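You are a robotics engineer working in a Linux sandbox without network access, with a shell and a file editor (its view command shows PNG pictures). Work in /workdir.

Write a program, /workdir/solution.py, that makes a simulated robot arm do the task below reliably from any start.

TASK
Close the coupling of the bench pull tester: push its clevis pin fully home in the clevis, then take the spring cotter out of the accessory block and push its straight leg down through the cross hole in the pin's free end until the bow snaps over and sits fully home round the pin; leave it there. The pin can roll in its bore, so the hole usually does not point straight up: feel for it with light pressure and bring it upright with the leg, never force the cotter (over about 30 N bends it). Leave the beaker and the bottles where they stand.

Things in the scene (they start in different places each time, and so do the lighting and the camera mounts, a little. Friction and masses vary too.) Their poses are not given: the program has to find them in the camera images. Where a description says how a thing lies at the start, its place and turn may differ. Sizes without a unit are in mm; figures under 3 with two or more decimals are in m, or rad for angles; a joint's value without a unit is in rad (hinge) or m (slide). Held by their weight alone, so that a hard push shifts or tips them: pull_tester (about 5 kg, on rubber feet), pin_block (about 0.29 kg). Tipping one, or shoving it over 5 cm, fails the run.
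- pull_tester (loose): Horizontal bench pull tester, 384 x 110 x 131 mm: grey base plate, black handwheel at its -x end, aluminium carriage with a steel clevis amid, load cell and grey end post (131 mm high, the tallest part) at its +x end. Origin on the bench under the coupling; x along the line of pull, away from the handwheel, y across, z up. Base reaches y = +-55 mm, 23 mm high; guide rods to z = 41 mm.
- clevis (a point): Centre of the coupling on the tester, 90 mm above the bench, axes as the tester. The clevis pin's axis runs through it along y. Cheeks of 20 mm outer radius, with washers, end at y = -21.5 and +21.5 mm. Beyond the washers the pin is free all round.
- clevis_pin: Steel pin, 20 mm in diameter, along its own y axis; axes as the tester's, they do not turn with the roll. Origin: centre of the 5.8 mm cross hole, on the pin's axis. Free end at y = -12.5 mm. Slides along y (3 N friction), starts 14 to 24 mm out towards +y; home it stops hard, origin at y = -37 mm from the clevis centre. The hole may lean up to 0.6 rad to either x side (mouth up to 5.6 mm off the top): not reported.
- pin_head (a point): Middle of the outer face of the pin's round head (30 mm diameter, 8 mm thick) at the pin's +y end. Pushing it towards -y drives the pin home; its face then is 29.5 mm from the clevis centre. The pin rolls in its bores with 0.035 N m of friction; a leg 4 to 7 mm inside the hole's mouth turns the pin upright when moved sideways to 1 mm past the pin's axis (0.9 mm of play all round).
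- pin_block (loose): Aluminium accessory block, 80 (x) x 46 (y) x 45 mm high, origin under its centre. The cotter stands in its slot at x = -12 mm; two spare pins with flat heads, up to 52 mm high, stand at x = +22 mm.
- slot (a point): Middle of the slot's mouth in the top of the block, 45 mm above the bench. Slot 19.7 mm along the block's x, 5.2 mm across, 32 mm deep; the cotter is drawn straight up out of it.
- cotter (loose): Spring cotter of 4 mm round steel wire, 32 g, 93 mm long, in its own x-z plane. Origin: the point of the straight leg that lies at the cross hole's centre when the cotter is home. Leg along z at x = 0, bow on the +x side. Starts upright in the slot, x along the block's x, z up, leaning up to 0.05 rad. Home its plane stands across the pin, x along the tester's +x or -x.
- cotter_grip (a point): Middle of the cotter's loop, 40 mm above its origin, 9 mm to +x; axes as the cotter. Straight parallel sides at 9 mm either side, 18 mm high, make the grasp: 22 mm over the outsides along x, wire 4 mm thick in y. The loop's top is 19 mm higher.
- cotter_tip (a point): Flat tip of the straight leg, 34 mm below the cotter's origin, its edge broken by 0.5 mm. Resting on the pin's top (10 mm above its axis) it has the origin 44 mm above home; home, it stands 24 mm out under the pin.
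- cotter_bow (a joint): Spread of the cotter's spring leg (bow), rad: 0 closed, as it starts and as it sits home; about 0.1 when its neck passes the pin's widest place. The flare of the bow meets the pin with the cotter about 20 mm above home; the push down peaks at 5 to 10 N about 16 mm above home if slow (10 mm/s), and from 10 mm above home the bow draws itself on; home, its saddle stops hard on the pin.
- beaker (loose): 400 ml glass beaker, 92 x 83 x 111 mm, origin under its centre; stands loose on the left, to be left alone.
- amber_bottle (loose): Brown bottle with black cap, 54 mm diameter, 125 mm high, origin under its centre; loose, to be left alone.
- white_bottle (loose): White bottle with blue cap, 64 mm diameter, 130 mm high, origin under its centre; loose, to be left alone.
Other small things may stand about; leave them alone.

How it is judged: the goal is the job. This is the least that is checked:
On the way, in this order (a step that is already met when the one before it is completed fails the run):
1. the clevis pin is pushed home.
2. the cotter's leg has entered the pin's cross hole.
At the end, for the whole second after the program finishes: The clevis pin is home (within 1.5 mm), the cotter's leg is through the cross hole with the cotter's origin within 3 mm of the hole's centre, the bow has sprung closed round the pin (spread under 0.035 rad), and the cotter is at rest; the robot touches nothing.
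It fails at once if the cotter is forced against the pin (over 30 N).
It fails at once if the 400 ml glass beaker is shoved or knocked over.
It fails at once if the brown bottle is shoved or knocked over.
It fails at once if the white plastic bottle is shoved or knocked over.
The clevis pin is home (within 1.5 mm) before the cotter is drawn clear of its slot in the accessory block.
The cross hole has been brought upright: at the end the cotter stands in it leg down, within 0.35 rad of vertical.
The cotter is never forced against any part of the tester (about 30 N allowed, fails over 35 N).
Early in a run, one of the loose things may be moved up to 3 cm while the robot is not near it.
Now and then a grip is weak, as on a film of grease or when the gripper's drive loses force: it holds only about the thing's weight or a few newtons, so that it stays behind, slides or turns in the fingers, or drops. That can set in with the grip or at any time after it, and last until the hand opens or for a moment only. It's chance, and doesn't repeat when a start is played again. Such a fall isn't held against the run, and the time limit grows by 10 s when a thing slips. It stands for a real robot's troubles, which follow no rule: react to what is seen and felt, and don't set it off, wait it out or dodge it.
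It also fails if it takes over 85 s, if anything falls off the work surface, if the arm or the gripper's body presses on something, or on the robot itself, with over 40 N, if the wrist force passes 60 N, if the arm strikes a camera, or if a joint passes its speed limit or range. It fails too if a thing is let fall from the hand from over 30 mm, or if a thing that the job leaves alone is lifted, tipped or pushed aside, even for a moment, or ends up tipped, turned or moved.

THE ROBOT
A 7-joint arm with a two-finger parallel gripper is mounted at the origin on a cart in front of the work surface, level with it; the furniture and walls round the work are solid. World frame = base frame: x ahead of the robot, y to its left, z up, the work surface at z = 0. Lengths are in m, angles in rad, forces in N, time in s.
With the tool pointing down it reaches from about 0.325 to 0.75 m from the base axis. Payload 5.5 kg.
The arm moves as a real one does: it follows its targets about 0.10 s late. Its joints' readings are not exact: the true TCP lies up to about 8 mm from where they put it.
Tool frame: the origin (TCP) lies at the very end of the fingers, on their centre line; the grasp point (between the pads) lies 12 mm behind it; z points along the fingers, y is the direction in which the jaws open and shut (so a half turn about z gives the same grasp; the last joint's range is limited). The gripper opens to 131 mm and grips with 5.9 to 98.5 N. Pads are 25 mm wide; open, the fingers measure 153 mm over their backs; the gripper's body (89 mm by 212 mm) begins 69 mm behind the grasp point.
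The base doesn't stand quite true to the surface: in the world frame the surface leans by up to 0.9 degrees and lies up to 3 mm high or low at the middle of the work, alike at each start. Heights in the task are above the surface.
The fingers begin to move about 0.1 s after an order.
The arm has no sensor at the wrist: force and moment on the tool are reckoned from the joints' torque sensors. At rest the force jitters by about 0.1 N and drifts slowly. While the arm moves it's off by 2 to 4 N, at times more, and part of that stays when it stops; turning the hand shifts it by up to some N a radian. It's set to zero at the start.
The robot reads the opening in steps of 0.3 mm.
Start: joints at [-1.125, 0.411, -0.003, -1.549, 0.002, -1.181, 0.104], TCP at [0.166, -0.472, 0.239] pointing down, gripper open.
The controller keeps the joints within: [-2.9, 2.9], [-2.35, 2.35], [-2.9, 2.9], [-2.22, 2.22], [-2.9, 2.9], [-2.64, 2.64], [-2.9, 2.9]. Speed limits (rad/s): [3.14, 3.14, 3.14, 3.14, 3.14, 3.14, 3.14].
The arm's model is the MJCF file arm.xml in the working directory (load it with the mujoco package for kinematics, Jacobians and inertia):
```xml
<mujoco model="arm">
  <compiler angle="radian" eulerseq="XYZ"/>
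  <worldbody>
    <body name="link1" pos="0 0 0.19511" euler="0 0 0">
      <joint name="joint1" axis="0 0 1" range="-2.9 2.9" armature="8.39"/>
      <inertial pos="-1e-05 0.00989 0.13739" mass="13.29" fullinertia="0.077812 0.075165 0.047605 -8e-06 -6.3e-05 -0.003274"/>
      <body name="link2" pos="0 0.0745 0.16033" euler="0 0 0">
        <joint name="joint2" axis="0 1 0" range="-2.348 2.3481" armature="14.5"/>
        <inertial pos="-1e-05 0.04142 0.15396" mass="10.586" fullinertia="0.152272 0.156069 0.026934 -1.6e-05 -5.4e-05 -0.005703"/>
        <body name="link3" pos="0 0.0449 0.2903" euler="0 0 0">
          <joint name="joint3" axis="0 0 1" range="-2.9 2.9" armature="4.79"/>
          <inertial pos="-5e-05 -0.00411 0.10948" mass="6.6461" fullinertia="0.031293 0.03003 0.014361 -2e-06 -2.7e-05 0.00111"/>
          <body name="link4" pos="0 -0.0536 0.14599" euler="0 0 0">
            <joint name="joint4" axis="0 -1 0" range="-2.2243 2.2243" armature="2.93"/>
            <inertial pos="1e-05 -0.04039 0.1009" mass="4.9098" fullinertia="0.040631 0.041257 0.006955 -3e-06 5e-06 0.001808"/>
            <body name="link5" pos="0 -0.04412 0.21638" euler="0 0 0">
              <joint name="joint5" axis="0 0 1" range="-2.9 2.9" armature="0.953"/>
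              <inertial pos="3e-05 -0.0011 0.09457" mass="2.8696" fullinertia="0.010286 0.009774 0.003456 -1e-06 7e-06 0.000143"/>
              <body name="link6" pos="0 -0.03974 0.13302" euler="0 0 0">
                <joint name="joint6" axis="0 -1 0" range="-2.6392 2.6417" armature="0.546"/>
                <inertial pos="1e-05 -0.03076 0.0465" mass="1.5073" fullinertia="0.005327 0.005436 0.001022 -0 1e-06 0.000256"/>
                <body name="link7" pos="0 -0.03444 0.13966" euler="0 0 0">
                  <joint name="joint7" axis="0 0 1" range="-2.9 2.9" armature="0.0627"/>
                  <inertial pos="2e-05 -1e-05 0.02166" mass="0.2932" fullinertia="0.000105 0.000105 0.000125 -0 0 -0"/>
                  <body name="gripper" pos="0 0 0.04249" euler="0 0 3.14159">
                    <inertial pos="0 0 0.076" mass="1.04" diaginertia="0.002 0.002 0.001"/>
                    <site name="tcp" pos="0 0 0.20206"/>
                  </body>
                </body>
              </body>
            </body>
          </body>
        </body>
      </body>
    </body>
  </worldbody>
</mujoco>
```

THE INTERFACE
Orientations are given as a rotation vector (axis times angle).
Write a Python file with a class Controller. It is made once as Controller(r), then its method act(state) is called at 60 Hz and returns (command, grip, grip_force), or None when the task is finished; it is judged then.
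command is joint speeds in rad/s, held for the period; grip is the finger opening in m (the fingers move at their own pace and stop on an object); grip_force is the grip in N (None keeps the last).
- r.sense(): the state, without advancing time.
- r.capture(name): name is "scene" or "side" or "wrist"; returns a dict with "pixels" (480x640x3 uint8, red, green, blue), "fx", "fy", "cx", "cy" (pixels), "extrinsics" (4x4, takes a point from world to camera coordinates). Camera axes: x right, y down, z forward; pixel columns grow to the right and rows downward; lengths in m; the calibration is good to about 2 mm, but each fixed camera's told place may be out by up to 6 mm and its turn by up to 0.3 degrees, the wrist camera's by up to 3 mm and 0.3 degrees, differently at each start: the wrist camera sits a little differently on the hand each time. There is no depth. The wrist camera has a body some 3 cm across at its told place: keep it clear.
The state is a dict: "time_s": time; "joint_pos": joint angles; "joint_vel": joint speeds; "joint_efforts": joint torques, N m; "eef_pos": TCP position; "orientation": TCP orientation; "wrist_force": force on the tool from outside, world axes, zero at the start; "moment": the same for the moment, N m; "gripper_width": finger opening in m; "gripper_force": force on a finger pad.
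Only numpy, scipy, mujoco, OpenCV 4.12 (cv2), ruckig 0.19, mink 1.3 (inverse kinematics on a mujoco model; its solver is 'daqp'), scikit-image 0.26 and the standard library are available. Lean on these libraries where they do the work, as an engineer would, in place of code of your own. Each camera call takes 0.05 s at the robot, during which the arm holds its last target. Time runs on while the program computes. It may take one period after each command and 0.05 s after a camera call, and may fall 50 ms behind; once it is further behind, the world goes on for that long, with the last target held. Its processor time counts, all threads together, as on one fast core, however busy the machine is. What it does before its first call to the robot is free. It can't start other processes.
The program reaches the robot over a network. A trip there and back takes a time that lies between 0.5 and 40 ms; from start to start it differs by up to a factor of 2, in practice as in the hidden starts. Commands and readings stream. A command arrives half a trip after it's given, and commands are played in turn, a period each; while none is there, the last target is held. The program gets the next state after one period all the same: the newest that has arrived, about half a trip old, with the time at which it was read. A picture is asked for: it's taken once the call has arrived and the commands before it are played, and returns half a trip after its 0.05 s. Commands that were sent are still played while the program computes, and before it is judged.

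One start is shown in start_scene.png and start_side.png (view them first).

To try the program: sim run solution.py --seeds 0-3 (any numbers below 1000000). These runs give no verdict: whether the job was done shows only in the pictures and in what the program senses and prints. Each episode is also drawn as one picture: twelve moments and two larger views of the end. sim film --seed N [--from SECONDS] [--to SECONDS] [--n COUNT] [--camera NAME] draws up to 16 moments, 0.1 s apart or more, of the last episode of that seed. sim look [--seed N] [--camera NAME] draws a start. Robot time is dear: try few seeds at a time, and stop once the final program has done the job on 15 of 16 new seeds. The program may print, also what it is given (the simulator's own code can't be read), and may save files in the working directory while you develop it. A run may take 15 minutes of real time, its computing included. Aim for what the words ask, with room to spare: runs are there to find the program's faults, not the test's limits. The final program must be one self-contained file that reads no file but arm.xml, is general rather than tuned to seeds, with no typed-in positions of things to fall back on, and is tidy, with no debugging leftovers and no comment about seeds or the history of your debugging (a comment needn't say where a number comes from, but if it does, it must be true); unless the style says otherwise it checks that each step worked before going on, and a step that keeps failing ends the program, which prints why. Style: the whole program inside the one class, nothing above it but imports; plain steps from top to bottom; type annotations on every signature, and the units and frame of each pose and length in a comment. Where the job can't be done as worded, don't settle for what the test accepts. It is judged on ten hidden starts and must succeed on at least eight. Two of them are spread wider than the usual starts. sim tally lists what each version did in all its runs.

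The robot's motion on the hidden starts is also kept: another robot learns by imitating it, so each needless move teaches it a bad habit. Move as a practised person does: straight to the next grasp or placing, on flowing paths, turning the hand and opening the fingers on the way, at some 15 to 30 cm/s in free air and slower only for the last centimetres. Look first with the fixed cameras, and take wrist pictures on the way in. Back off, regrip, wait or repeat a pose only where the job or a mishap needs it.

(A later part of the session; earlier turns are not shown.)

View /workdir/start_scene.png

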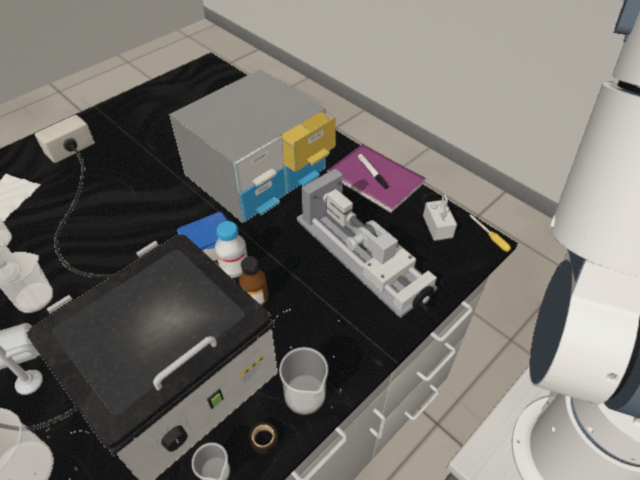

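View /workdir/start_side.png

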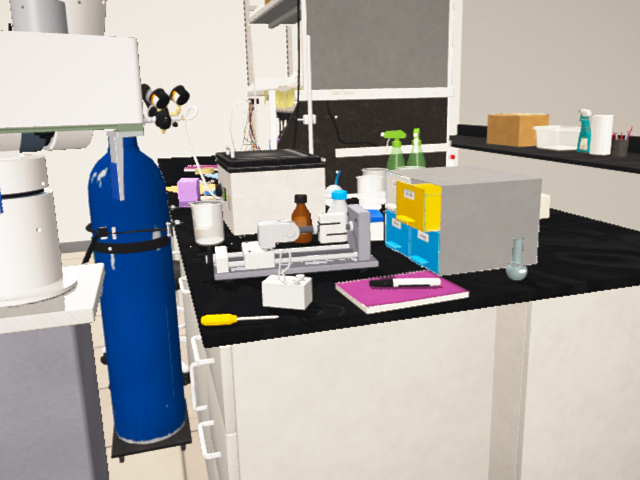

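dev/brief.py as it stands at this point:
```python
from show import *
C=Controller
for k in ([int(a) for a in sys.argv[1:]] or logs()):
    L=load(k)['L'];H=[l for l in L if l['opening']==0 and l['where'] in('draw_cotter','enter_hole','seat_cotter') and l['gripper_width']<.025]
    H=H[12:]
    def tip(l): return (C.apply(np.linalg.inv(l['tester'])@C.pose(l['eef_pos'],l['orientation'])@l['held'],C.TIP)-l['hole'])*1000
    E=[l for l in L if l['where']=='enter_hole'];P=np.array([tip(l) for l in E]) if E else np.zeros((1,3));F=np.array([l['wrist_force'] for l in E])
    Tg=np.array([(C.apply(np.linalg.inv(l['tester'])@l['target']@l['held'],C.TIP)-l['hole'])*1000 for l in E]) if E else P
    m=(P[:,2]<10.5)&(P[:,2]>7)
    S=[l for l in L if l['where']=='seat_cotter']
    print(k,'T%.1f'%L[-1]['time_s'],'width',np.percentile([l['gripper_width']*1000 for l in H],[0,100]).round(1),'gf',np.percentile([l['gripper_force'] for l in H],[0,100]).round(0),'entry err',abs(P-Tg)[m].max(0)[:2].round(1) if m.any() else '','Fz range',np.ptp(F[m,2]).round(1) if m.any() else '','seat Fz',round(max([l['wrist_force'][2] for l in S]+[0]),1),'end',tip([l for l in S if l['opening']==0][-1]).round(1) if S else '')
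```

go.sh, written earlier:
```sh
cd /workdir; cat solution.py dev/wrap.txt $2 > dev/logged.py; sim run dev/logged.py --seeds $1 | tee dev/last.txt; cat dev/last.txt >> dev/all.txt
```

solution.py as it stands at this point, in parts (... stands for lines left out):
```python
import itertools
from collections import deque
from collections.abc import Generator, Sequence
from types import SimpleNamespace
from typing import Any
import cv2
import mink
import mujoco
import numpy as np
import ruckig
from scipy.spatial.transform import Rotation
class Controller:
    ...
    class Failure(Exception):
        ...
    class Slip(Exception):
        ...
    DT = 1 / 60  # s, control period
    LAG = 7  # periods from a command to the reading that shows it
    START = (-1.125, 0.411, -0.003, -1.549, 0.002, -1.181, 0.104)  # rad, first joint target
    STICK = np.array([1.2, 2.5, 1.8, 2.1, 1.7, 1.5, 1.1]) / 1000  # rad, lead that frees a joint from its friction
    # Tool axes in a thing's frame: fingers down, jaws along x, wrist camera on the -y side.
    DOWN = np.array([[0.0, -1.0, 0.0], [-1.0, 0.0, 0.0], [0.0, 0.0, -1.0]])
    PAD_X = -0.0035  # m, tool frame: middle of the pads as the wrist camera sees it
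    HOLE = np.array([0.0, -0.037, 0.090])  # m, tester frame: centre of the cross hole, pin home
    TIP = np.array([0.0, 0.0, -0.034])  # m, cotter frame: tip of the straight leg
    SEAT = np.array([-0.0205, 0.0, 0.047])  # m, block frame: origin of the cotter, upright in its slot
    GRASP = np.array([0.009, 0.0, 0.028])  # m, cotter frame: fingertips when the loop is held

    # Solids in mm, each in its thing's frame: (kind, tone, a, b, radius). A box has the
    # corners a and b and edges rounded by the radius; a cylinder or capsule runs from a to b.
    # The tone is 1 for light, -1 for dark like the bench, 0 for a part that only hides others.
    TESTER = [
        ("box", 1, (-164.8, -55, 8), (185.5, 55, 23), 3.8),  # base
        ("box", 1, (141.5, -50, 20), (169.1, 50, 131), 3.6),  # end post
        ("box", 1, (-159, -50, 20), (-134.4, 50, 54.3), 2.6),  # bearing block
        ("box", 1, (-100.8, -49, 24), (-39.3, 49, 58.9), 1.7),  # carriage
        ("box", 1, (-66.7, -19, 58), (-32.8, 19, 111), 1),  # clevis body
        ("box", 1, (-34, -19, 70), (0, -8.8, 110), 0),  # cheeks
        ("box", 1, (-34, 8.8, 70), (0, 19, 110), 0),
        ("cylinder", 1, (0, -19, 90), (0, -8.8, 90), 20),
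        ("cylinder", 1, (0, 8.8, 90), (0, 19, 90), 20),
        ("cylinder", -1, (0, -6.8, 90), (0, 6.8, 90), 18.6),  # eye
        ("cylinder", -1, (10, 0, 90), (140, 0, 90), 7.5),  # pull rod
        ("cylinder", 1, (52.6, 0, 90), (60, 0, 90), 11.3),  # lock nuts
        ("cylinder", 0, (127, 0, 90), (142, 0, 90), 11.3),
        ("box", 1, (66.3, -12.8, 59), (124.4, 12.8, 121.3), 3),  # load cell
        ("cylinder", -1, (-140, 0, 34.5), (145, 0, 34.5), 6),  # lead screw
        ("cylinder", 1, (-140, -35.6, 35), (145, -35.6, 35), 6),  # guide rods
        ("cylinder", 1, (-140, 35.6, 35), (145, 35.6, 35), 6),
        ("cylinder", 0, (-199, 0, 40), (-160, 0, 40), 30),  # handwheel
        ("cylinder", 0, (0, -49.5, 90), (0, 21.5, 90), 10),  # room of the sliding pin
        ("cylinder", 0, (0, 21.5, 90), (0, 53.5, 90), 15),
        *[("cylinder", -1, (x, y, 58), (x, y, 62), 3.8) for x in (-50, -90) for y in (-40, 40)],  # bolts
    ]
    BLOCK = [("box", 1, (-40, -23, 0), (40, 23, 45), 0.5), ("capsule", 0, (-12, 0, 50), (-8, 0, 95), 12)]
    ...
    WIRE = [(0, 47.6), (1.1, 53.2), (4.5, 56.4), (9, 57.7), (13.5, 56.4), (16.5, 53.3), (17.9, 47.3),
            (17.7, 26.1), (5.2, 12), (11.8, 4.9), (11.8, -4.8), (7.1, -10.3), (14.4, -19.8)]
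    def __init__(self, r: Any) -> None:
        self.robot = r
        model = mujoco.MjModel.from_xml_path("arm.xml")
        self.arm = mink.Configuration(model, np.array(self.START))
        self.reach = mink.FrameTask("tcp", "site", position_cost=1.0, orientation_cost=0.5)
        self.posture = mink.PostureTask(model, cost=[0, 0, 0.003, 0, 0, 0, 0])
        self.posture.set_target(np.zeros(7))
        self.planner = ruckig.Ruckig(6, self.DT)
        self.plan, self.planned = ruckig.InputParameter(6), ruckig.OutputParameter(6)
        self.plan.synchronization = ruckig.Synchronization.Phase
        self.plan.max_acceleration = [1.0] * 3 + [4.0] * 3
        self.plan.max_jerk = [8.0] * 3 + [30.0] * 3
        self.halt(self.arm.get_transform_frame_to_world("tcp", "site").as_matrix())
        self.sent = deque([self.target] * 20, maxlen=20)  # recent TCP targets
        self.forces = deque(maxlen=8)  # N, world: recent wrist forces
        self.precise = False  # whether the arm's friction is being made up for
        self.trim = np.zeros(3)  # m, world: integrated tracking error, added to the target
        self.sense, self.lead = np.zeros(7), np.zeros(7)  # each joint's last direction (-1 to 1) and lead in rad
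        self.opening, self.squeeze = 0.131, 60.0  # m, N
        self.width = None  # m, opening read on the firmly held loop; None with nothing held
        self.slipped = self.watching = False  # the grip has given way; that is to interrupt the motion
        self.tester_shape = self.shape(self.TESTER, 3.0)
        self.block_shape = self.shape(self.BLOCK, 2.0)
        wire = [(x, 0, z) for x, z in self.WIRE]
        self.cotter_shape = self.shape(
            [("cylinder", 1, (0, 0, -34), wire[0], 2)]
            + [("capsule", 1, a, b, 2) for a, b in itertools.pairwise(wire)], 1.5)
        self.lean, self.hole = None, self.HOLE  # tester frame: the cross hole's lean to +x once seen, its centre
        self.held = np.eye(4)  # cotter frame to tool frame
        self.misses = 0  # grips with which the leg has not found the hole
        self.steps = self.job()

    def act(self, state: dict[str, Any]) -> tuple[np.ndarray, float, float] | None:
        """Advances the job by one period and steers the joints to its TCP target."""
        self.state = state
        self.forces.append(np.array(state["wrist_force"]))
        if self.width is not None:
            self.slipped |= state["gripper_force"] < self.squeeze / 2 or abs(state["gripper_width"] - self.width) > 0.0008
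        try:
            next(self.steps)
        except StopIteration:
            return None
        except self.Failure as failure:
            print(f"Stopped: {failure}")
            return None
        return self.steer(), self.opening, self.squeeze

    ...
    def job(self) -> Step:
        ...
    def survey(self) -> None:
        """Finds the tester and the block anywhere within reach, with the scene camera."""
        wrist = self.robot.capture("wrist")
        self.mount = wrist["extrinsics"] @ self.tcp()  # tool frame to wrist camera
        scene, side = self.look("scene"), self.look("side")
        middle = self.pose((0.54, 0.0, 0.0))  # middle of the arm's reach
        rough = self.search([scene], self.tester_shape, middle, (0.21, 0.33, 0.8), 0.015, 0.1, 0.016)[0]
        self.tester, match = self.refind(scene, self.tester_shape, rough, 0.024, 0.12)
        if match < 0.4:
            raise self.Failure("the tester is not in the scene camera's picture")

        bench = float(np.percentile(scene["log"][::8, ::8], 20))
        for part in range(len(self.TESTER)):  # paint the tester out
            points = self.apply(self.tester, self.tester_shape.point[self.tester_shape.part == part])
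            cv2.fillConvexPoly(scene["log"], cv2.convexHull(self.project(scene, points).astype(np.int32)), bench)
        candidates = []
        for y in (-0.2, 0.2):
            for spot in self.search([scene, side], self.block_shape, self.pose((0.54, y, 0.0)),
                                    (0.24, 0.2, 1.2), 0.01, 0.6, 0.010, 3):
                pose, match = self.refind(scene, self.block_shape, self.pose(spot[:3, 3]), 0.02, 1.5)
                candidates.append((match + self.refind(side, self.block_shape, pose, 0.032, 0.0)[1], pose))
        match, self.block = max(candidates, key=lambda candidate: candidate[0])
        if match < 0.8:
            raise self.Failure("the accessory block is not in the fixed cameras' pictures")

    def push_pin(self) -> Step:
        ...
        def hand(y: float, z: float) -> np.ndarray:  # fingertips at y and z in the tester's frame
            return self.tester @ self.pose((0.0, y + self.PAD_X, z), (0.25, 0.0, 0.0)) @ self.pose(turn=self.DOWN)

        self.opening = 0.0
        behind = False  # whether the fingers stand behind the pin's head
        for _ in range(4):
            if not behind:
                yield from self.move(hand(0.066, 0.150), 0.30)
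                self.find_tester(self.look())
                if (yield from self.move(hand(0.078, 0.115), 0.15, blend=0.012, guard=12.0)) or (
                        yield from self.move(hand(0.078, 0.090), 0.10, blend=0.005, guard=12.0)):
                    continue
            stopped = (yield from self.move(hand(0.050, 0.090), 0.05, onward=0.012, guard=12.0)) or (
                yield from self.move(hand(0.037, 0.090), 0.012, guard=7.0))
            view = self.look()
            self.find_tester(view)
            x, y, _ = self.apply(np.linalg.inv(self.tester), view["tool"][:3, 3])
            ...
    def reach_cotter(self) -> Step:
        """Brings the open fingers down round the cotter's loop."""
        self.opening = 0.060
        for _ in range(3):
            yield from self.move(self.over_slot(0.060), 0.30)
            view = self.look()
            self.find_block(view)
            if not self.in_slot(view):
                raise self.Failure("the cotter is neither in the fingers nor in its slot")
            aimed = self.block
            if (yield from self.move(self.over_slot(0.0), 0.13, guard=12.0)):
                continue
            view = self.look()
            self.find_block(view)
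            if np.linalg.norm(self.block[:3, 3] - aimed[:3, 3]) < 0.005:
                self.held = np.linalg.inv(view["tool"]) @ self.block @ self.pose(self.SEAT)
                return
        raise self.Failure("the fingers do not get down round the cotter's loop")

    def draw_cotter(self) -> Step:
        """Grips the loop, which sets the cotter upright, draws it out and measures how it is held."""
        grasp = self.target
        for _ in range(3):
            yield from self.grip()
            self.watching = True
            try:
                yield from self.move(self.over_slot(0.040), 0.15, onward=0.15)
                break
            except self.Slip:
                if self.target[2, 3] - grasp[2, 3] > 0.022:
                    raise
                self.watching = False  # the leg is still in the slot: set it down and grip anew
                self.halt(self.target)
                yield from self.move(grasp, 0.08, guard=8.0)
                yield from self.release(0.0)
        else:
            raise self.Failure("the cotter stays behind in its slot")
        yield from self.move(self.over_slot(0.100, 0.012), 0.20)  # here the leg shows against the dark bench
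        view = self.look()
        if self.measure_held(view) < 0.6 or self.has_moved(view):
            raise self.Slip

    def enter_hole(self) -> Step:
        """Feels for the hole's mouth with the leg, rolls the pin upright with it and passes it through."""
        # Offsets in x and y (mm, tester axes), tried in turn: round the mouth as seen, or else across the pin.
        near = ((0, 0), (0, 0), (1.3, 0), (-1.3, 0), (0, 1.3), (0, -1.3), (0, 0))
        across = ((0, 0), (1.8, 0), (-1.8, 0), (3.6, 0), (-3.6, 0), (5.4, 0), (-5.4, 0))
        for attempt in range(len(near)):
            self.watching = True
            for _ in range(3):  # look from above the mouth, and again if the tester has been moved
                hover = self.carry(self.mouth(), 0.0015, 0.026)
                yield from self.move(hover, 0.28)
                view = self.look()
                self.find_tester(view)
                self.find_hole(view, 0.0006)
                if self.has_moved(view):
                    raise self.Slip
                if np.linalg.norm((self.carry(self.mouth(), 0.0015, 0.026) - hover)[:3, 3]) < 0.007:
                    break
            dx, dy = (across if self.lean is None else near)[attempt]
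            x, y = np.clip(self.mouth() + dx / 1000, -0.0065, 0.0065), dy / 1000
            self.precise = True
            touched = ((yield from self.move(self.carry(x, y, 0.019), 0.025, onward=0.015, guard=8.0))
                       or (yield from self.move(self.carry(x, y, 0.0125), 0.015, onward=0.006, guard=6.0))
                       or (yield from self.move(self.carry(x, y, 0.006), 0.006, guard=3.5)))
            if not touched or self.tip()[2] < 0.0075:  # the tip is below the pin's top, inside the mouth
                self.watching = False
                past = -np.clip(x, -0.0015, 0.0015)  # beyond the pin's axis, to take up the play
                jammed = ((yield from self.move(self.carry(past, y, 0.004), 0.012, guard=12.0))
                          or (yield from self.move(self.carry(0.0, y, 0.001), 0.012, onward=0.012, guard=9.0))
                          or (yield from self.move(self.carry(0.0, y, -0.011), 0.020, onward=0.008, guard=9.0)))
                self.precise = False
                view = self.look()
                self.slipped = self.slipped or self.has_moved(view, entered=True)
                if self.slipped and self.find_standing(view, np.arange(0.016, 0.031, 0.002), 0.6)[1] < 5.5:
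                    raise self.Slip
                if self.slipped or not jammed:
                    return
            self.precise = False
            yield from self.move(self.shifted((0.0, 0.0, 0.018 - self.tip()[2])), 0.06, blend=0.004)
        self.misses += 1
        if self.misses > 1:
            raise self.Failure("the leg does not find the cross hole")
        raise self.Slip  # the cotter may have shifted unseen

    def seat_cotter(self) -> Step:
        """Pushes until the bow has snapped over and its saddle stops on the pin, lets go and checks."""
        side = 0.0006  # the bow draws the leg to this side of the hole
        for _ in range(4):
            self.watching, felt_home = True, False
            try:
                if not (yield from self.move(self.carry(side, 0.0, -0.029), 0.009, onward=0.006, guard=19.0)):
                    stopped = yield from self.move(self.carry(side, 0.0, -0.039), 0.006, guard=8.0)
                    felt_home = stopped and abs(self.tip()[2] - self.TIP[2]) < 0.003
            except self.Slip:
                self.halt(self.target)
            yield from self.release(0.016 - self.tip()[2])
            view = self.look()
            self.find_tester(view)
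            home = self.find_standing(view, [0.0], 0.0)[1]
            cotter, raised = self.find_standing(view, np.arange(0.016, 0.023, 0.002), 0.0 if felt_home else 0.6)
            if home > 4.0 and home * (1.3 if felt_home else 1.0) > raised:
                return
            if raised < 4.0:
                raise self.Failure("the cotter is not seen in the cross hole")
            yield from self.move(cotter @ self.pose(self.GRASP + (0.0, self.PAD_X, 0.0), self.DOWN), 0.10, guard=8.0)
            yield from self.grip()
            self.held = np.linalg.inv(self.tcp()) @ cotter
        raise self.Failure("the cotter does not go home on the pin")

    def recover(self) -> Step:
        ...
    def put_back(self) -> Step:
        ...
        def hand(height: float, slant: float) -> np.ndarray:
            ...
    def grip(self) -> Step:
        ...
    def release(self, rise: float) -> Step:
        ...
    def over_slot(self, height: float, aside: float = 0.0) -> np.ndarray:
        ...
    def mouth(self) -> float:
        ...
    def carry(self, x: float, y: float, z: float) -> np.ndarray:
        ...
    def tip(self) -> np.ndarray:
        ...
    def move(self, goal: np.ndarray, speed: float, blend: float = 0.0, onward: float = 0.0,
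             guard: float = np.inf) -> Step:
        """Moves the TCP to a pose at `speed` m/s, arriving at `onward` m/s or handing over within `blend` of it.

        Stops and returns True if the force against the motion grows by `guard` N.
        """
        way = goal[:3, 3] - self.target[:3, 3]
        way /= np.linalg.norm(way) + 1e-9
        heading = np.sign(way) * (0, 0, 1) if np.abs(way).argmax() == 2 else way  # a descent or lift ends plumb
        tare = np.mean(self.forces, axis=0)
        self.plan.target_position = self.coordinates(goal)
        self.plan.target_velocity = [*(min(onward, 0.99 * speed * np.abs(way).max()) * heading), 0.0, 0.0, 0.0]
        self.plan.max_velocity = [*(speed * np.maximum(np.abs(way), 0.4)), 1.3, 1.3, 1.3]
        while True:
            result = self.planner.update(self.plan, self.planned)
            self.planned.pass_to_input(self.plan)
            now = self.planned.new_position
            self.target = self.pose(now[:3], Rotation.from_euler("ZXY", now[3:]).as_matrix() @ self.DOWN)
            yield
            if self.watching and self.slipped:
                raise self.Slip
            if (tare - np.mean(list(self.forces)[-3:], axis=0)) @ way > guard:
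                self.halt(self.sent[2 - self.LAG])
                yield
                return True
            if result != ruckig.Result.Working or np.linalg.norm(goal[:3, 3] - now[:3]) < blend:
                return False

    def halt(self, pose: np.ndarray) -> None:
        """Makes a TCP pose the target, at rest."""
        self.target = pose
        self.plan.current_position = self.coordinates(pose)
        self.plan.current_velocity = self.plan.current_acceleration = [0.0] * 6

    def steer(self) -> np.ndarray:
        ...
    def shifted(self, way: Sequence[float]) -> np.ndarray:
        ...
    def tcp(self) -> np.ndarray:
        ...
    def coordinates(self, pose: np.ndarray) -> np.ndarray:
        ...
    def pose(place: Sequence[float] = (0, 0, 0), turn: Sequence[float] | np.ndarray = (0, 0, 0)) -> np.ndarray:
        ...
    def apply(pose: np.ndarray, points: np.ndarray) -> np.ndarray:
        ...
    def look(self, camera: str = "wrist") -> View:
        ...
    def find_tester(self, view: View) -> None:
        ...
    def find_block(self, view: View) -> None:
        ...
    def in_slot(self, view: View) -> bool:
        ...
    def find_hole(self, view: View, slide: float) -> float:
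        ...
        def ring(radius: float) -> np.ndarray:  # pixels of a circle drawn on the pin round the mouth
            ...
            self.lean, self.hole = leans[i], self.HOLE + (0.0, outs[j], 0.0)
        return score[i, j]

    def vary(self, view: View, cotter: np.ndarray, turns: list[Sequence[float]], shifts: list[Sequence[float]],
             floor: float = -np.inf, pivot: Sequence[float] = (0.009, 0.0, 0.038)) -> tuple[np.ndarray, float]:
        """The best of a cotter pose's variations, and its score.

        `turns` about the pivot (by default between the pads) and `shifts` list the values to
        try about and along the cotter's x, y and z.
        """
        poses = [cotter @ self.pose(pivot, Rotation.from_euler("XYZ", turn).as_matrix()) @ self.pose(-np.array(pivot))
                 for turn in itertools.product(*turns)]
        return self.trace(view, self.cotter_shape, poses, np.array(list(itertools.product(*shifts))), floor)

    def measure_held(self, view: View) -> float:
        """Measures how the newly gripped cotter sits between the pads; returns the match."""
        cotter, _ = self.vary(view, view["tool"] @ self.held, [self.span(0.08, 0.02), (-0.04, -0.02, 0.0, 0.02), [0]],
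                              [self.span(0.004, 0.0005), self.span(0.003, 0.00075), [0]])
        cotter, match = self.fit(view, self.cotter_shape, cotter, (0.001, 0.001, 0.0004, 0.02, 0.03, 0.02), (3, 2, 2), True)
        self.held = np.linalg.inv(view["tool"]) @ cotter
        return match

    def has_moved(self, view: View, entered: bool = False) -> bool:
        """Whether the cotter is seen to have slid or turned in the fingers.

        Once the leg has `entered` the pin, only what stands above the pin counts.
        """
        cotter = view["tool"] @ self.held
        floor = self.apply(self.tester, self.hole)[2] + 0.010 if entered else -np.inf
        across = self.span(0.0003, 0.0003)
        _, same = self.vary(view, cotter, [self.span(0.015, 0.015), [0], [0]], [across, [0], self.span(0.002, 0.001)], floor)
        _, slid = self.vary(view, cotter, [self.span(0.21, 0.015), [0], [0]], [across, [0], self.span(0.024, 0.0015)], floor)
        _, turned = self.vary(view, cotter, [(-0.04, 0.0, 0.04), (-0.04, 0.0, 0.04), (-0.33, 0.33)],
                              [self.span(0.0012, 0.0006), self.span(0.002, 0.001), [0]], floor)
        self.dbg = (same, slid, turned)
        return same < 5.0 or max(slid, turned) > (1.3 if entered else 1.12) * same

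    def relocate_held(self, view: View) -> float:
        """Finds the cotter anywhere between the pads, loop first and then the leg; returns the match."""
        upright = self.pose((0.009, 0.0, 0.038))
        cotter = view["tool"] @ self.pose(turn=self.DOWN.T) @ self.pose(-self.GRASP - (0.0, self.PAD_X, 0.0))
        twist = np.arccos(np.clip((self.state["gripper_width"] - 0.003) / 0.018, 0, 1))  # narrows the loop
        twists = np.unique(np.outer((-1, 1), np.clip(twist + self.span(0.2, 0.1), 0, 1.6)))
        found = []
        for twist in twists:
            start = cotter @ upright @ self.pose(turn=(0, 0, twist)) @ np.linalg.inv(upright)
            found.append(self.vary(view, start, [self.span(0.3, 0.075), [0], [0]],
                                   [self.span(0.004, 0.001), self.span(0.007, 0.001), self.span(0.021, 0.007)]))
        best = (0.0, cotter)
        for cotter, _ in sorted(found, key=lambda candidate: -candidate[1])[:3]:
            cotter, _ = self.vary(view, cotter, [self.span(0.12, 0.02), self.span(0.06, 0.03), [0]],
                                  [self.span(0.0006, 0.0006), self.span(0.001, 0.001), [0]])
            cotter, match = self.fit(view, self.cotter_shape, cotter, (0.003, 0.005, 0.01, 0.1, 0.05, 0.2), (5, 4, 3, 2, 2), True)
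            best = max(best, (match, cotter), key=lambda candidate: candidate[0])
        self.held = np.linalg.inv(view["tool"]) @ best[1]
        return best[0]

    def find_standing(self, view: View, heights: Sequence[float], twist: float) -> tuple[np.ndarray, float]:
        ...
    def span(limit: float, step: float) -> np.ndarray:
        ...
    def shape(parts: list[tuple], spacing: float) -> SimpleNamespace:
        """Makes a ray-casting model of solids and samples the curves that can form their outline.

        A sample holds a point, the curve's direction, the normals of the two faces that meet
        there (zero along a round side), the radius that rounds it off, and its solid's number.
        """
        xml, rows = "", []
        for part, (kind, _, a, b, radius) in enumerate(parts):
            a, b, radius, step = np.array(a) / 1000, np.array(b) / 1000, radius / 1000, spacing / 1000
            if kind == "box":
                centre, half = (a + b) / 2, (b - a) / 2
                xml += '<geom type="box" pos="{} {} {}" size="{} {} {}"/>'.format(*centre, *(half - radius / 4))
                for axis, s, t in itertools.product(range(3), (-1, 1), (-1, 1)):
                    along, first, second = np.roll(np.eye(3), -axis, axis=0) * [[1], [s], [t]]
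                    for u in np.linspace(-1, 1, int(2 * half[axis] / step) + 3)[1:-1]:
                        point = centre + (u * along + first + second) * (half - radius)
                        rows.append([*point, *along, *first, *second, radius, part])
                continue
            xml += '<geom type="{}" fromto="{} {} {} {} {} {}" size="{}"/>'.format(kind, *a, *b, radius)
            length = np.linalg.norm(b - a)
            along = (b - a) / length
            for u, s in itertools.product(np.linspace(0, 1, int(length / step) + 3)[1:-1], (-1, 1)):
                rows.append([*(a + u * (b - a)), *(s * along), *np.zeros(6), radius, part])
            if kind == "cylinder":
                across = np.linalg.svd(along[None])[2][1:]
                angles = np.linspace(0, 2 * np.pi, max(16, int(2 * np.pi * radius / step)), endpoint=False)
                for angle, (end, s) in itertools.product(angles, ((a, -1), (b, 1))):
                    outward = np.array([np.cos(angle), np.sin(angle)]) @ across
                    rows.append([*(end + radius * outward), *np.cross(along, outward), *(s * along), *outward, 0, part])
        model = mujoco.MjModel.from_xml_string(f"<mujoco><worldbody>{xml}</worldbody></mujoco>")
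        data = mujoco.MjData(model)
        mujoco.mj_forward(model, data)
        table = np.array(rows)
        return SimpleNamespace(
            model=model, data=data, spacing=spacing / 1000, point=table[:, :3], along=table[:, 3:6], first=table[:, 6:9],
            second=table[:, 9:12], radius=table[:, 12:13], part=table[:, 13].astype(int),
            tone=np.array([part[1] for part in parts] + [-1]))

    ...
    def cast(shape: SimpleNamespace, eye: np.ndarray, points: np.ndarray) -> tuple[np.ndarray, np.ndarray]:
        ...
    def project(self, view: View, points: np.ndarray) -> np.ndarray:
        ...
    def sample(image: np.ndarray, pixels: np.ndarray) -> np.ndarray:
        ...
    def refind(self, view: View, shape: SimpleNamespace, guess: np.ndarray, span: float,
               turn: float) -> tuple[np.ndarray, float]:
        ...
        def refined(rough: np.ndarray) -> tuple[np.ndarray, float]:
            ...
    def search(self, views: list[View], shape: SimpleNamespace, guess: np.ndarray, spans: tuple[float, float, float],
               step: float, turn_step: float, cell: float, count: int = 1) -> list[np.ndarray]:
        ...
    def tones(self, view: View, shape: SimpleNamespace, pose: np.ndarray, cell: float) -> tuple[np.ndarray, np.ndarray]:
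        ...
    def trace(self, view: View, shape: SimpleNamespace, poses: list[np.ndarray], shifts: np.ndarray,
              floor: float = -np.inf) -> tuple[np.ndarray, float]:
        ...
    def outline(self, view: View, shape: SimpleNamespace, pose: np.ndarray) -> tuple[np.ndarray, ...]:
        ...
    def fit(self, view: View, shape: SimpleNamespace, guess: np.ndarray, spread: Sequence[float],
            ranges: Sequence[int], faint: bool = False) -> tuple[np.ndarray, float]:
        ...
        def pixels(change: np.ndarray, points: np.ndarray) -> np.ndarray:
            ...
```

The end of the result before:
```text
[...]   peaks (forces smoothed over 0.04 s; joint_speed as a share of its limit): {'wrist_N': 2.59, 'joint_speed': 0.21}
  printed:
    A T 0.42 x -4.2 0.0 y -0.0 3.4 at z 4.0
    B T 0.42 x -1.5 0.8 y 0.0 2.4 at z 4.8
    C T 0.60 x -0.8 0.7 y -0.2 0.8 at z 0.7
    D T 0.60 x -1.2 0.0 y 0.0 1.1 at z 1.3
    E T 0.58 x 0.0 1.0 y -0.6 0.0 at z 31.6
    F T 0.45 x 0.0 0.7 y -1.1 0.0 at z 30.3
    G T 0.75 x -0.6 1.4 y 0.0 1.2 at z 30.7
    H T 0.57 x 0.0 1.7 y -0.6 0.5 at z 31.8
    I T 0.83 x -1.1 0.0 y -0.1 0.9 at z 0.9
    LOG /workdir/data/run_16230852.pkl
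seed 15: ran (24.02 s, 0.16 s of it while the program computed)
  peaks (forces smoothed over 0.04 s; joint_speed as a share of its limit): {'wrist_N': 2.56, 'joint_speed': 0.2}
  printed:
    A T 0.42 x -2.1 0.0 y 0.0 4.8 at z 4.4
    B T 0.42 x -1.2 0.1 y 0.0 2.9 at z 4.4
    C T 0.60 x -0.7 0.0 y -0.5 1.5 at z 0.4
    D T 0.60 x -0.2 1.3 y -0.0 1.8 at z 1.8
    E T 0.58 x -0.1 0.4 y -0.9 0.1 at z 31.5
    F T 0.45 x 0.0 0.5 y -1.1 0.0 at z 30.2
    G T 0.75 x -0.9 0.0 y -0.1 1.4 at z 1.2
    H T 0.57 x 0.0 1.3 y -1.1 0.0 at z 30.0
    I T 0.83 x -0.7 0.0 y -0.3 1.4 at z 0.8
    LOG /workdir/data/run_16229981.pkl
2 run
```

```bash
cd /workdir; cp solution.py dev/v10.py; python - <<'E'
s=open('solution.py').read()
def rep(a,b):
    global s
    assert s.count(a)==1,a
    s=s.replace(a,b)
rep('''            if (yield from self.move(self.over_slot(0.0), 0.13, guard=12.0)):
                continue
            view = self.look()
            self.find_block(view)
            if np.linalg.norm(self.block[:3, 3] - aimed[:3, 3]) < 0.005:
                self.held = np.linalg.inv(view["tool"]) @ self.block @ self.pose(self.SEAT)
                return
''','''            if (yield from self.move(self.over_slot(-0.0015), 0.13, guard=12.0)):
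                continue
            self.find_block(self.look())
            if np.linalg.norm(self.block[:3, 3] - aimed[:3, 3]) < 0.005:
                return
''')
rep('''        grasp = self.target
        for _ in range(3):
            yield from self.grip()
            self.watching = True
''','''        grasp = self.over_slot(0.0)
        for _ in range(3):
            # Rising a little as the fingers shut frees the joints, so that the draw does not drag the block.
            self.precise, self.opening = True, 0.0
            yield from self.move(grasp, 0.010)
            yield from self.grip()
            self.held = np.linalg.inv(self.tcp()) @ self.block @ self.pose(self.SEAT)
            self.watching = True
''')
rep('''                yield from self.move(grasp, 0.08, guard=8.0)
                yield from self.release(0.0)
        else:
            raise self.Failure("the cotter stays behind in its slot")
''','''                yield from self.move(self.over_slot(-0.0015), 0.03, guard=5.0)
                yield from self.release(0.0)
        else:
            raise self.Failure("the cotter stays behind in its slot")
        self.precise = False
''')
rep('''                self.precise = False
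                view = self.look()
                self.slipped = self.slipped or self.has_moved(view, entered=True)
''','''                view = self.look()
                self.slipped = self.slipped or self.has_moved(view, entered=True)
''')
rep('''            self.precise = False
            yield from self.move(self.shifted((0.0, 0.0, 0.018 - self.tip()[2])), 0.06, blend=0.004)
''','''            yield from self.move(self.shifted((0.0, 0.0, 0.018 - self.tip()[2])), 0.02, blend=0.004)
''')
rep('''            self.watching = True
            for _ in range(3):  # look from above''','''            self.precise, self.watching = False, True
            for _ in range(3):  # look from above''')
rep('''            self.watching, felt_home = True, False
''','''            self.precise, self.watching, felt_home = False, True, False
''')
rep('''        self.plan.max_acceleration = [1.0] * 3 + [4.0] * 3
''','')
rep('''1.3, 1.3, 1.3]
''','''1.3, 1.3, 1.3]
        self.plan.max_acceleration = [0.5 if self.precise else 1.0] * 3 + [4.0] * 3
''')
rep('''        self.dbg = (same, slid, turned)
''','')
rep('''            self.slipped |= state["gripper_force"] < self.squeeze / 2 or abs(state["gripper_width"] - self.width) > 0.0008
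''','''            self.slipped |= state["gripper_force"] < self.squeeze / 2
            self.slipped |= abs(state["gripper_width"] - self.width) > 0.0008
''')
rep('''        self.lean, self.hole = None, self.HOLE  # tester frame: the cross hole's lean to +x once seen, its centre
        self.held = np.eye(4)  # cotter frame to tool frame
''','''        self.state = {}  # the robot's newest readings
        self.mount = np.eye(4)  # tool frame to wrist camera frame
        self.tester, self.block = np.eye(4), np.eye(4)  # poses, set by the survey and renewed at each look
        self.lean, self.hole = None, self.HOLE  # tester frame: the cross hole's lean to +x once seen, its centre
        self.held = np.eye(4)  # cotter frame to tool frame
''')
rep('''        wrist = self.robot.capture("wrist")
        self.mount = wrist["extrinsics"] @ self.tcp()  # tool frame to wrist camera
''','''        self.mount = self.robot.capture("wrist")["extrinsics"] @ self.tcp()
''')
rep('anywhere within reach, with the scene camera.','anywhere within reach, with the fixed cameras.')
rep('''        cotter, match = self.fit(view, self.cotter_shape, cotter, (0.001, 0.001, 0.0004, 0.02, 0.03, 0.02), (3, 2, 2), True)
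''','''        spread = (0.001, 0.001, 0.0004, 0.02, 0.03, 0.02)
        cotter, match = self.fit(view, self.cotter_shape, cotter, spread, (3, 2, 2), faint=True)
''')
rep('''        across = self.span(0.0003, 0.0003)
        _, same = self.vary(view, cotter, [self.span(0.015, 0.015), [0], [0]], [across, [0], self.span(0.002, 0.001)], floor)
        _, slid = self.vary(view, cotter, [self.span(0.21, 0.015), [0], [0]], [across, [0], self.span(0.024, 0.0015)], floor)
''','''        across = self.span(0.0003, 0.0003)
        _, same = self.vary(view, cotter, [self.span(0.015, 0.015), [0], [0]],
                            [across, [0], self.span(0.002, 0.001)], floor)
        _, slid = self.vary(view, cotter, [self.span(0.21, 0.015), [0], [0]],
                            [across, [0], self.span(0.024, 0.0015)], floor)
''')
rep('''            cotter, match = self.fit(view, self.cotter_shape, cotter, (0.003, 0.005, 0.01, 0.1, 0.05, 0.2), (5, 4, 3, 2, 2), True)
''','''            spread = (0.003, 0.005, 0.01, 0.1, 0.05, 0.2)
            cotter, match = self.fit(view, self.cotter_shape, cotter, spread, (5, 4, 3, 2, 2), faint=True)
''')
rep('''        upright = self.pose((0.009, 0.0, 0.038))
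''','''        pivot = self.pose(self.PINCH)
''')
rep("cotter @ upright @ self.pose(turn=(0, 0, twist)) @ np.linalg.inv(upright)","cotter @ pivot @ self.pose(turn=(0, 0, twist)) @ np.linalg.inv(pivot)")
rep("pivot: Sequence[float] = (0.009, 0.0, 0.038))","pivot: Sequence[float] = PINCH)")
rep('''fingertips when the loop is held
''','''fingertips when the loop is held
    PINCH = (0.009, 0.0, 0.038)  # m, cotter frame: where the pads pinch the loop
''')
rep('''        `turns` about the pivot (by default between the pads) and `shifts` list the values to
        try about and along the cotter's x, y and z.
''','''        `turns` about the pivot (cotter frame) and `shifts` list the values to try about and
        along the cotter's x, y and z. What lies below the world height `floor` is left out.
''')
rep('''            model=model, data=data, spacing=spacing / 1000, point=table[:, :3], along=table[:, 3:6], first=table[:, 6:9],
            second=table[:, 9:12], radius=table[:, 12:13], part=table[:, 13].astype(int),
''','''            model=model, data=data, spacing=spacing / 1000, point=table[:, :3], along=table[:, 3:6],
            first=table[:, 6:9], second=table[:, 9:12], radius=table[:, 12:13], part=table[:, 13].astype(int),
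''')
rep('''"""Makes a ray-casting model of solids and samples the curves that can form their outline.
''','''"""Makes a ray-casting model of solids and samples, `spacing` mm apart, the curves that can outline them.
''')
rep('''        """Makes a TCP pose the target, at rest."""
        self.target = pose
''','''        """Makes a TCP pose the target, at rest."""
        self.target = pose
''')
open('solution.py','w').write(s)
w=open('dev/wrap.txt').read()
w=w.replace("r=super().has_moved(v,**k); s.say('held','MOVED' if r else '',np.array(s.dbg))","s.sc=[]; r=super().has_moved(v,**k); s.say('held','MOVED' if r else '',np.array(s.sc))")
w=w.replace("    def relocate_held","    sc=[]\n    def vary(s,*a,**k):\n        r=super().vary(*a,**k); s.sc=s.sc[-2:]+[r[1]]; return r\n    def relocate_held")
open('dev/wrap.txt','w').write(w)
E
awk 'length>120{print FILENAME": "FNR}' solution.py; sed -n 218,345p solution.py; cat dev/t_seat.txt dev/t_twist.txt
```

```text
        """Grips the loop, which sets the cotter upright, draws it out and measures how it is held."""
        grasp = self.over_slot(0.0)
        for _ in range(3):
            # Rising a little as the fingers shut frees the joints, so that the draw does not drag the block.
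            self.precise, self.opening = True, 0.0
            yield from self.move(grasp, 0.010)
            yield from self.grip()
            self.held = np.linalg.inv(self.tcp()) @ self.block @ self.pose(self.SEAT)
            self.watching = True
            try:
                yield from self.move(self.over_slot(0.040), 0.15, onward=0.15)
                break
            except self.Slip:
                if self.target[2, 3] - grasp[2, 3] > 0.022:
                    raise
                self.watching = False  # the leg is still in the slot: set it down and grip anew
                self.halt(self.target)
                yield from self.move(self.over_slot(-0.0015), 0.03, guard=5.0)
                yield from self.release(0.0)
        else:
            raise self.Failure("the cotter stays behind in its slot")
        self.precise = False
        yield from self.move(self.over_slot(0.100, 0.012), 0.20)  # here the leg shows against the dark bench
        view = self.look()
        if self.measure_held(view) < 0.6 or self.has_moved(view):
            raise self.Slip

    def enter_hole(self) -> Step:
        """Feels for the hole's mouth with the leg, rolls the pin upright with it and passes it through."""
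        # Offsets in x and y (mm, tester axes), tried in turn: round the mouth as seen, or else across the pin.
        near = ((0, 0), (0, 0), (1.3, 0), (-1.3, 0), (0, 1.3), (0, -1.3), (0, 0))
        across = ((0, 0), (1.8, 0), (-1.8, 0), (3.6, 0), (-3.6, 0), (5.4, 0), (-5.4, 0))
        for attempt in range(len(near)):
            self.precise, self.watching = False, True
            for _ in range(3):  # look from above the mouth, and again if the tester has been moved
                hover = self.carry(self.mouth(), 0.0015, 0.026)
                yield from self.move(hover, 0.28)
                view = self.look()
                self.find_tester(view)
                self.find_hole(view, 0.0006)
                if self.has_moved(view):
                    raise self.Slip
                if np.linalg.norm((self.carry(self.mouth(), 0.0015, 0.026) - hover)[:3, 3]) < 0.007:
                    break
            dx, dy = (across if self.lean is None else near)[attempt]
            x, y = np.clip(self.mouth() + dx / 1000, -0.0065, 0.0065), dy / 1000
            self.precise = True
            touched = ((yield from self.move(self.carry(x, y, 0.019), 0.025, onward=0.015, guard=8.0))
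                       or (yield from self.move(self.carry(x, y, 0.0125), 0.015, onward=0.006, guard=6.0))
                       or (yield from self.move(self.carry(x, y, 0.006), 0.006, guard=3.5)))
            if not touched or self.tip()[2] < 0.0075:  # the tip is below the pin's top, inside the mouth
                self.watching = False
                past = -np.clip(x, -0.0015, 0.0015)  # beyond the pin's axis, to take up the play
                jammed = ((yield from self.move(self.carry(past, y, 0.004), 0.012, guard=12.0))
                          or (yield from self.move(self.carry(0.0, y, 0.001), 0.012, onward=0.012, guard=9.0))
                          or (yield from self.move(self.carry(0.0, y, -0.011), 0.020, onward=0.008, guard=9.0)))
                view = self.look()
                self.slipped = self.slipped or self.has_moved(view, entered=True)
                if self.slipped and self.find_standing(view, np.arange(0.016, 0.031, 0.002), 0.6)[1] < 5.5:
                    raise self.Slip
                if self.slipped or not jammed:
                    return
            yield from self.move(self.shifted((0.0, 0.0, 0.018 - self.tip()[2])), 0.02, blend=0.004)
        self.misses += 1
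        if self.misses > 1:
            raise self.Failure("the leg does not find the cross hole")
        raise self.Slip  # the cotter may have shifted unseen

    def seat_cotter(self) -> Step:
        """Pushes until the bow has snapped over and its saddle stops on the pin, lets go and checks."""
        side = 0.0006  # the bow draws the leg to this side of the hole
        for _ in range(4):
            self.precise, self.watching, felt_home = False, True, False
            try:
                if not (yield from self.move(self.carry(side, 0.0, -0.029), 0.009, onward=0.006, guard=19.0)):
                    stopped = yield from self.move(self.carry(side, 0.0, -0.039), 0.006, guard=8.0)
                    felt_home = stopped and abs(self.tip()[2] - self.TIP[2]) < 0.003
            except self.Slip:
                self.halt(self.target)
            yield from self.release(0.016 - self.tip()[2])
            view = self.look()
            self.find_tester(view)
            home = self.find_standing(view, [0.0], 0.0)[1]
            cotter, raised = self.find_standing(view, np.arange(0.016, 0.023, 0.002), 0.0 if felt_home else 0.6)
            if home > 4.0 and home * (1.3 if felt_home else 1.0) > raised:
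                return
            if raised < 4.0:
                raise self.Failure("the cotter is not seen in the cross hole")
            yield from self.move(cotter @ self.pose(self.GRASP + (0.0, self.PAD_X, 0.0), self.DOWN), 0.10, guard=8.0)
            yield from self.grip()
            self.held = np.linalg.inv(self.tcp()) @ cotter
        raise self.Failure("the cotter does not go home on the pin")

    def recover(self) -> Step:
        """Inspects a cotter that has slipped, above the block; unless it is still well held, puts it back."""
        self.watching = False
        for _ in range(4):
            self.precise = False
            inspect = self.over_slot(0.105, 0.012)
            rise = inspect[2, 3] - self.target[2, 3]
            if rise > 0.012:
                yield from self.move(self.shifted((0.0, 0.0, rise)), 0.12, blend=0.008)
            if self.state["gripper_width"] > 0.002:
                yield from self.move(inspect, 0.20)
            if self.state["gripper_width"] < 0.002:  # the fingers are empty
                self.width = None
                return
            view = self.look()
            self.find_block(view)
            self.width, self.slipped = self.state["gripper_width"], False
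            if self.relocate_held(view) < 0.6:
                continue
            yield
            askew = Rotation.from_matrix(self.DOWN.T @ self.held[:3, :3]).magnitude()
            slid = abs(self.apply(self.held, self.GRASP)[2])
            if not self.slipped and not self.misses and askew < 0.12 and slid < 0.006:
                return
            if (yield from self.put_back()):
                return
        raise self.Failure("the cotter has slipped and does not go back into its slot")

    def put_back(self) -> Step:
        """Stands the held cotter in its slot and lets go; returns False if it does not go in."""
        def hand(height: float, slant: float) -> np.ndarray:
            """The cotter upright, `height` above its seat and a further `slant` up the camera's line of sight."""
            upright = self.block @ self.pose(self.SEAT + (0.0, 0.0, height)) @ np.linalg.inv(self.held)
            sight = upright[:3, :3] @ (np.linalg.inv(self.mount)[:3, 3] - self.apply(self.held, self.TIP))
            return self.pose(slant * sight / sight[2]) @ upright

class Controller(Controller):
    """cotter left behind on the first lift; later the drive weakens during the roll until the hand opens"""
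    n=0;done=False;weak=False
    def act(s,st):
        r=super().act(st)
        if not r: return r
        if s.watching and s.n==0: s.n=1;s.t0=st['time_s']
        if s.n==1:
            if st['time_s']-s.t0>.7: s.n=2
            elif st['time_s']-s.t0>.12: return r[0],.034,r[2]
        if s.where=='enter_hole' and not s.done and s.tip()[2]<.006: s.weak=s.done=True
        if r[1]>0: s.weak=False
        return r[0],r[1],6. if s.weak else r[2]

class Controller(Controller):
    """first grasp twisted, pitched and high; the drive then weakens during the descent until the hand opens"""
    first=True
    def over_slot(s,h,a=0.0):
        T=super().over_slot(h,a)
        if s.first and h<0.05:
            T=T@s.pose((0,0,-.012),(0,0.12,0.33))@s.pose((0,0,.007))
        return T
    def put_back(s):
        s.first=False; yield from super().put_back()
    def act(s,st):
        r=super().act(st)
        if r and s.first and s.precise: s.weak=True
        if r and r[1]>0: s.weak=False
        return r and (r[0],r[1],11. if getattr(s,'weak',0) else r[2])
```

```bash
cd /workdir; python - <<'E'
s=open('solution.py').read()
a='''            self.precise = False
            inspect = self.over_slot(0.105, 0.012)
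            rise = inspect[2, 3] - self.target[2, 3]
            if rise > 0.012:
                yield from self.move(self.shifted((0.0, 0.0, rise)), 0.12, blend=0.008)
'''
assert a in s
s=s.replace(a,a.replace("            self.precise = False\n","")+"            self.precise = False\n")
open('solution.py','w').write(s)
E
bash dev/go.sh 19-21 | grep -v -E "picture|LOG"; sim tally | tail -3; cd dev; python brief.py
```

```text
seed 19: ran (19.07 s, 0.49 s of it while the program computed)
  peaks (forces smoothed over 0.04 s; joint_speed as a share of its limit): {'wrist_N': 18.09, 'joint_speed': 0.4}
  printed:
    3.05 tester 0.93 [ 2.47  8.16  0.04  0.47  0.98 -1.32]
    4.40 guard push_pin 12.0
    4.40 tester 0.93 [15.5  15.55  0.09  0.18  0.06  0.01]
    4.40 hole lean 0.256 out -0.30 m 0.99 tcp [-16.43  40.96  89.55]
    6.59 block 1.00 [ 7.61 -0.7  -1.16  0.15  0.   -1.22]
    7.40 block 0.97 [ 0.23  0.47 -1.07  0.13 -0.04 -0.26]
    7.61 grip
    8.78 cotter 0.98 [ -5.66   3.01 -61.15   0.09  -2.66   0.45]
    8.78 held  [16.59 16.59 11.03]
    10.18 tester 0.88 [ 1.36  1.56 -1.73  0.14  0.07  0.06]
    10.18 hole lean 0.240 out -0.10 m 1.00 tcp [  8.22 -39.46 180.23]
    10.18 held  [11.43 11.77  8.28]
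    13.65 held  [11.12 11.11  7.4 ]
    16.73 guard seat_cotter 8.0
    17.52 tester 0.89 [-0.14 -0.36  0.56 -0.07 -0.06  0.08]
    17.52 standing 9.19 [ 0.   -0.    0.   -4.99 14.   -0.35]
    17.52 standing 7.34 [ 2.17 -1.29 15.81  5.   10.5   0.26]
seed 20: ran (19.52 s, 0.41 s of it while the program computed)
  peaks (forces smoothed over 0.04 s; joint_speed as a share of its limit): {'wrist_N': 13.74, 'joint_speed': 0.25}
  printed:
    2.98 tester 0.87 [-1.03 -9.37 -1.84  0.88  0.19 -0.13]
    5.13 guard push_pin 7.0
    5.13 tester 0.85 [ 0.11 -0.17 -0.21  0.47  0.33  0.06]
    5.13 hole lean -0.432 out -0.50 m 1.00 tcp [-0.45 42.29 90.05]
    7.03 block 0.99 [ 5.86 11.31  0.12  0.19 -0.02  3.71]
    7.83 block 0.96 [-0.52 -0.09 -0.37  0.24 -0.01 -0.09]
    8.10 grip
    9.22 cotter 0.98 [ -7.26   3.26 -61.83   0.56  -2.61   0.  ]
    9.22 held  [16.57 16.57 10.77]
    10.36 tester 0.91 [ 1.16  1.3  -0.74 -0.28  0.07  0.16]
    10.36 hole lean -0.432 out -0.30 m 1.00 tcp [  3.14 -40.72 178.53]
    10.36 held  [10.99 10.83  8.35]
    13.92 held  [12.07 12.07  8.02]
    17.17 guard seat_cotter 8.0
    17.95 tester 0.87 [-0.07 -0.04 -0.   -0.04 -0.06 -0.03]
    17.95 standing 9.64 [ 0.   -0.5   0.02 -5.   10.5  -0.26]
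    17.95 standing 7.36 [ 1.68 -0.   15.91 -0.   10.5  -0.  ]
seed 21: ran (19.02 s, 0.39 s of it while the program computed)
  peaks (forces smoothed over 0.04 s; joint_speed as a share of its limit): {'wrist_N': 13.45, 'joint_speed': 0.28}
  printed:
    2.67 tester 0.82 [ 14.22 -13.33  -1.18   0.33   0.5   -0.68]
    4.72 guard push_pin 7.0
    4.72 tester 0.80 [ 0.29  0.4  -0.42  0.56  0.6   0.09]
    4.72 hole lean 0.560 out -0.30 m 1.00 tcp [-1.11 43.2  90.24]
    6.47 block 1.00 [-0.88  5.01  0.18  0.18  0.06 -0.46]
    7.27 block 0.98 [-0.09 -0.   -0.52  0.14  0.08 -0.05]
    7.51 grip
    8.64 cotter 0.97 [ -6.76   3.98 -61.99   0.44  -3.49   0.39]
    8.64 held  [16.34 16.34 11.04]
    9.86 tester 0.84 [ 0.86  1.24 -0.64  0.07 -0.01  0.04]
    9.86 hole lean 0.544 out -0.30 m 1.00 tcp [ 12.31 -40.11 176.29]
    9.86 held  [9.51 9.51 6.61]
    13.51 held  [10.41 10.41  6.84]
    16.68 guard seat_cotter 8.0
    17.47 tester 0.89 [ 0.   -0.13  0.03 -0.04 -0.08 -0.03]
    17.47 standing 9.93 [ 0.5  -0.5  -0.04 -4.99 14.   -0.35]
    17.47 standing 7.48 [ 1.74 -1.29 15.87  4.99 14.    0.35]
3 run
version 11, dev/logged.py: 2 runs, on seeds 14-15; peak wrist force 3 N, highest fall 0 mm, largest shift of a thing to be left alone 0 mm
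version 12, dev/logged.py: 3 runs, on seeds 19-21; peak wrist force 18 N, highest fall 0 mm, largest shift of a thing to be left alone 1 mm
The program as it stands hasn't run.
19 T17.5 width [20.7 20.7] gf [60. 60.] entry err [0.2 0.6] Fz range 2.0 seat Fz 13.4 end [  0.8   0.2 -34. ]
20 T17.9 width [20.4 20.4] gf [60. 60.] entry err [0. 0.] Fz range 1.6 seat Fz 15.5 end [  0.9  -0.3 -34.8]
21 T17.5 width [20.4 20.7] gf [60. 60.] entry err [0.  0.2] Fz range 1.5 seat Fz 13.8 end [  1.2  -0.  -34.4]
```

```bash
cd /workdir; cat > dev/t_blind.txt <<'E'

class Controller(Controller):
    """hole never seen; first lift leaves the cotter behind"""
    n=0
    def find_hole(s,v,a): return 0.
    def act(s,st):
        r=super().act(st)
        if not r: return r
        if s.watching and s.n==0: s.n=1;s.t0=st['time_s']
        if s.n==1:
            if st['time_s']-s.t0>.4: s.n=2
            else: return r[0],.03,r[2]
        return r
E
cat > dev/t_bias.txt <<'E'

class Controller(Controller):
    """hole aim off by 1.9 mm in y; brief weak grip in transit"""
    t0=None
    def find_hole(s,v,a):
        r=super().find_hole(v,a)
        if a<.001: s.hole=s.hole+(0,-.0019,0)
        return r
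    def act(s,st):
        r=super().act(st)
        if not r: return r
        if s.where=='enter_hole' and s.t0 is None: s.t0=st['time_s']
        if s.t0 and .3<st['time_s']-s.t0<.5: return r[0],r[1],10.
        return r
E
F="picture|LOG"; bash dev/go.sh 21 dev/t_blind.txt | grep -v -E "$F"; (cd dev; python brief.py); bash dev/go.sh 20 dev/t_bias.txt | grep -v -E "$F"; (cd dev; python brief.py); sim tally | tail -3
```

```text
seed 21: ran (11.36 s, 0.21 s of it while the program computed)
  peaks (forces smoothed over 0.04 s; joint_speed as a share of its limit): {'wrist_N': 12.65, 'joint_speed': 0.25}
  printed:
    2.69 tester 0.84 [ 14.21 -13.32  -1.22   0.35   0.51  -0.68]
    4.76 guard push_pin 7.0
    4.76 tester 0.83 [ 0.32  0.4  -0.41  0.52  0.59  0.09]
    6.52 block 1.00 [-0.89  4.97  0.37  0.17  0.09 -0.42]
    7.31 block 0.98 [-0.08  0.   -0.62  0.14  0.08 -0.07]
    7.53 grip
    8.35 grip
    9.22 grip
    Stopped: the cotter stays behind in its slot
1 run
21 T10.1 width [20.4 24.8] gf [ 0. 60.] entry err  Fz range  seat Fz 0 end 
seed 20: ran (28.26 s, 1.06 s of it while the program computed)
  peaks (forces smoothed over 0.04 s; joint_speed as a share of its limit): {'wrist_N': 13.73, 'joint_speed': 0.25}
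  printed:
    2.97 tester 0.87 [-1.03 -9.37 -1.84  0.87  0.19 -0.13]
    5.12 guard push_pin 7.0
    5.12 tester 0.85 [ 0.12 -0.16 -0.23  0.47  0.33  0.06]
    5.12 hole lean -0.432 out -0.30 m 1.00 tcp [-0.45 42.29 90.06]
    7.01 block 0.99 [ 5.86 11.31  0.1   0.19 -0.02  3.69]
    7.82 block 0.96 [-0.53 -0.08 -0.38  0.24 -0.01 -0.07]
    8.08 grip
    9.20 cotter 0.98 [ -7.25   3.26 -61.82   0.55  -2.64  -0.03]
    9.20 held  [16.46 16.46 10.74]
    9.52 SLIP 9.806361312512308 0.021024
    10.57 block 1.00 [0.2  0.5  0.5  0.25 0.01 0.15]
    10.57 relocated 0.97 [ -8.69   3.33 -61.89   0.43  -0.72   0.5 ]
    12.33 tester 0.91 [ 1.15  1.37 -0.72 -0.21  0.09  0.18]
    12.33 hole lean -0.464 out -0.90 m 0.98 tcp [  3.23 -41.13 179.38]
    12.33 held  [10.81 10.81  7.76]
    13.95 guard enter_hole 3.5
    14.58 tester 0.92 [ 0.01 -0.02  0.01 -0.11  0.01 -0.01]
    14.58 hole lean -0.544 out -1.30 m 0.90 tcp [  5.64 -41.18 177.4 ]
    14.58 held  [11.44 11.44  7.74]
    16.23 guard enter_hole 3.5
    16.88 tester 0.89 [ 0.04  0.02 -0.07  0.03  0.03  0.02]
    16.88 hole lean -0.560 out -1.30 m 0.78 tcp [  5.08 -41.63 177.75]
    16.88 held  [11.27 11.27  8.53]
    18.43 guard enter_hole 3.5
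    19.05 tester 0.89 [-0.03 -0.02  0.05 -0.   -0.02 -0.01]
    19.05 hole lean -0.432 out 0.50 m 0.83 tcp [  4.65 -41.64 176.53]
    19.05 held  [11.59 11.59  8.7 ]
    22.70 held  [11.39 11.39  8.13]
    25.91 guard seat_cotter 8.0
    26.69 tester 0.88 [-0.06 -0.06  0.05 -0.01 -0.06 -0.02]
    26.69 standing 9.52 [ 0.   -0.5  -0.01  2.5  10.5   0.13]
    26.69 standing 7.11 [ 1.18 -2.09 15.83  9.99 10.49  0.52]
1 run
20 T26.7 width [20.4 20.4] gf [60. 60.] entry err [2.6 0.9] Fz range 7.8 seat Fz 14.9 end [  0.4  -0.5 -34.8]
version 13, dev/logged.py: 1 runs, on seeds 21; peak wrist force 13 N, highest fall 0 mm, largest shift of a thing to be left alone 1 mm
version 14, dev/logged.py: 1 runs, on seeds 20; peak wrist force 14 N, highest fall 0 mm, largest shift of a thing to be left alone 0 mm
The program as it stands hasn't run.
```

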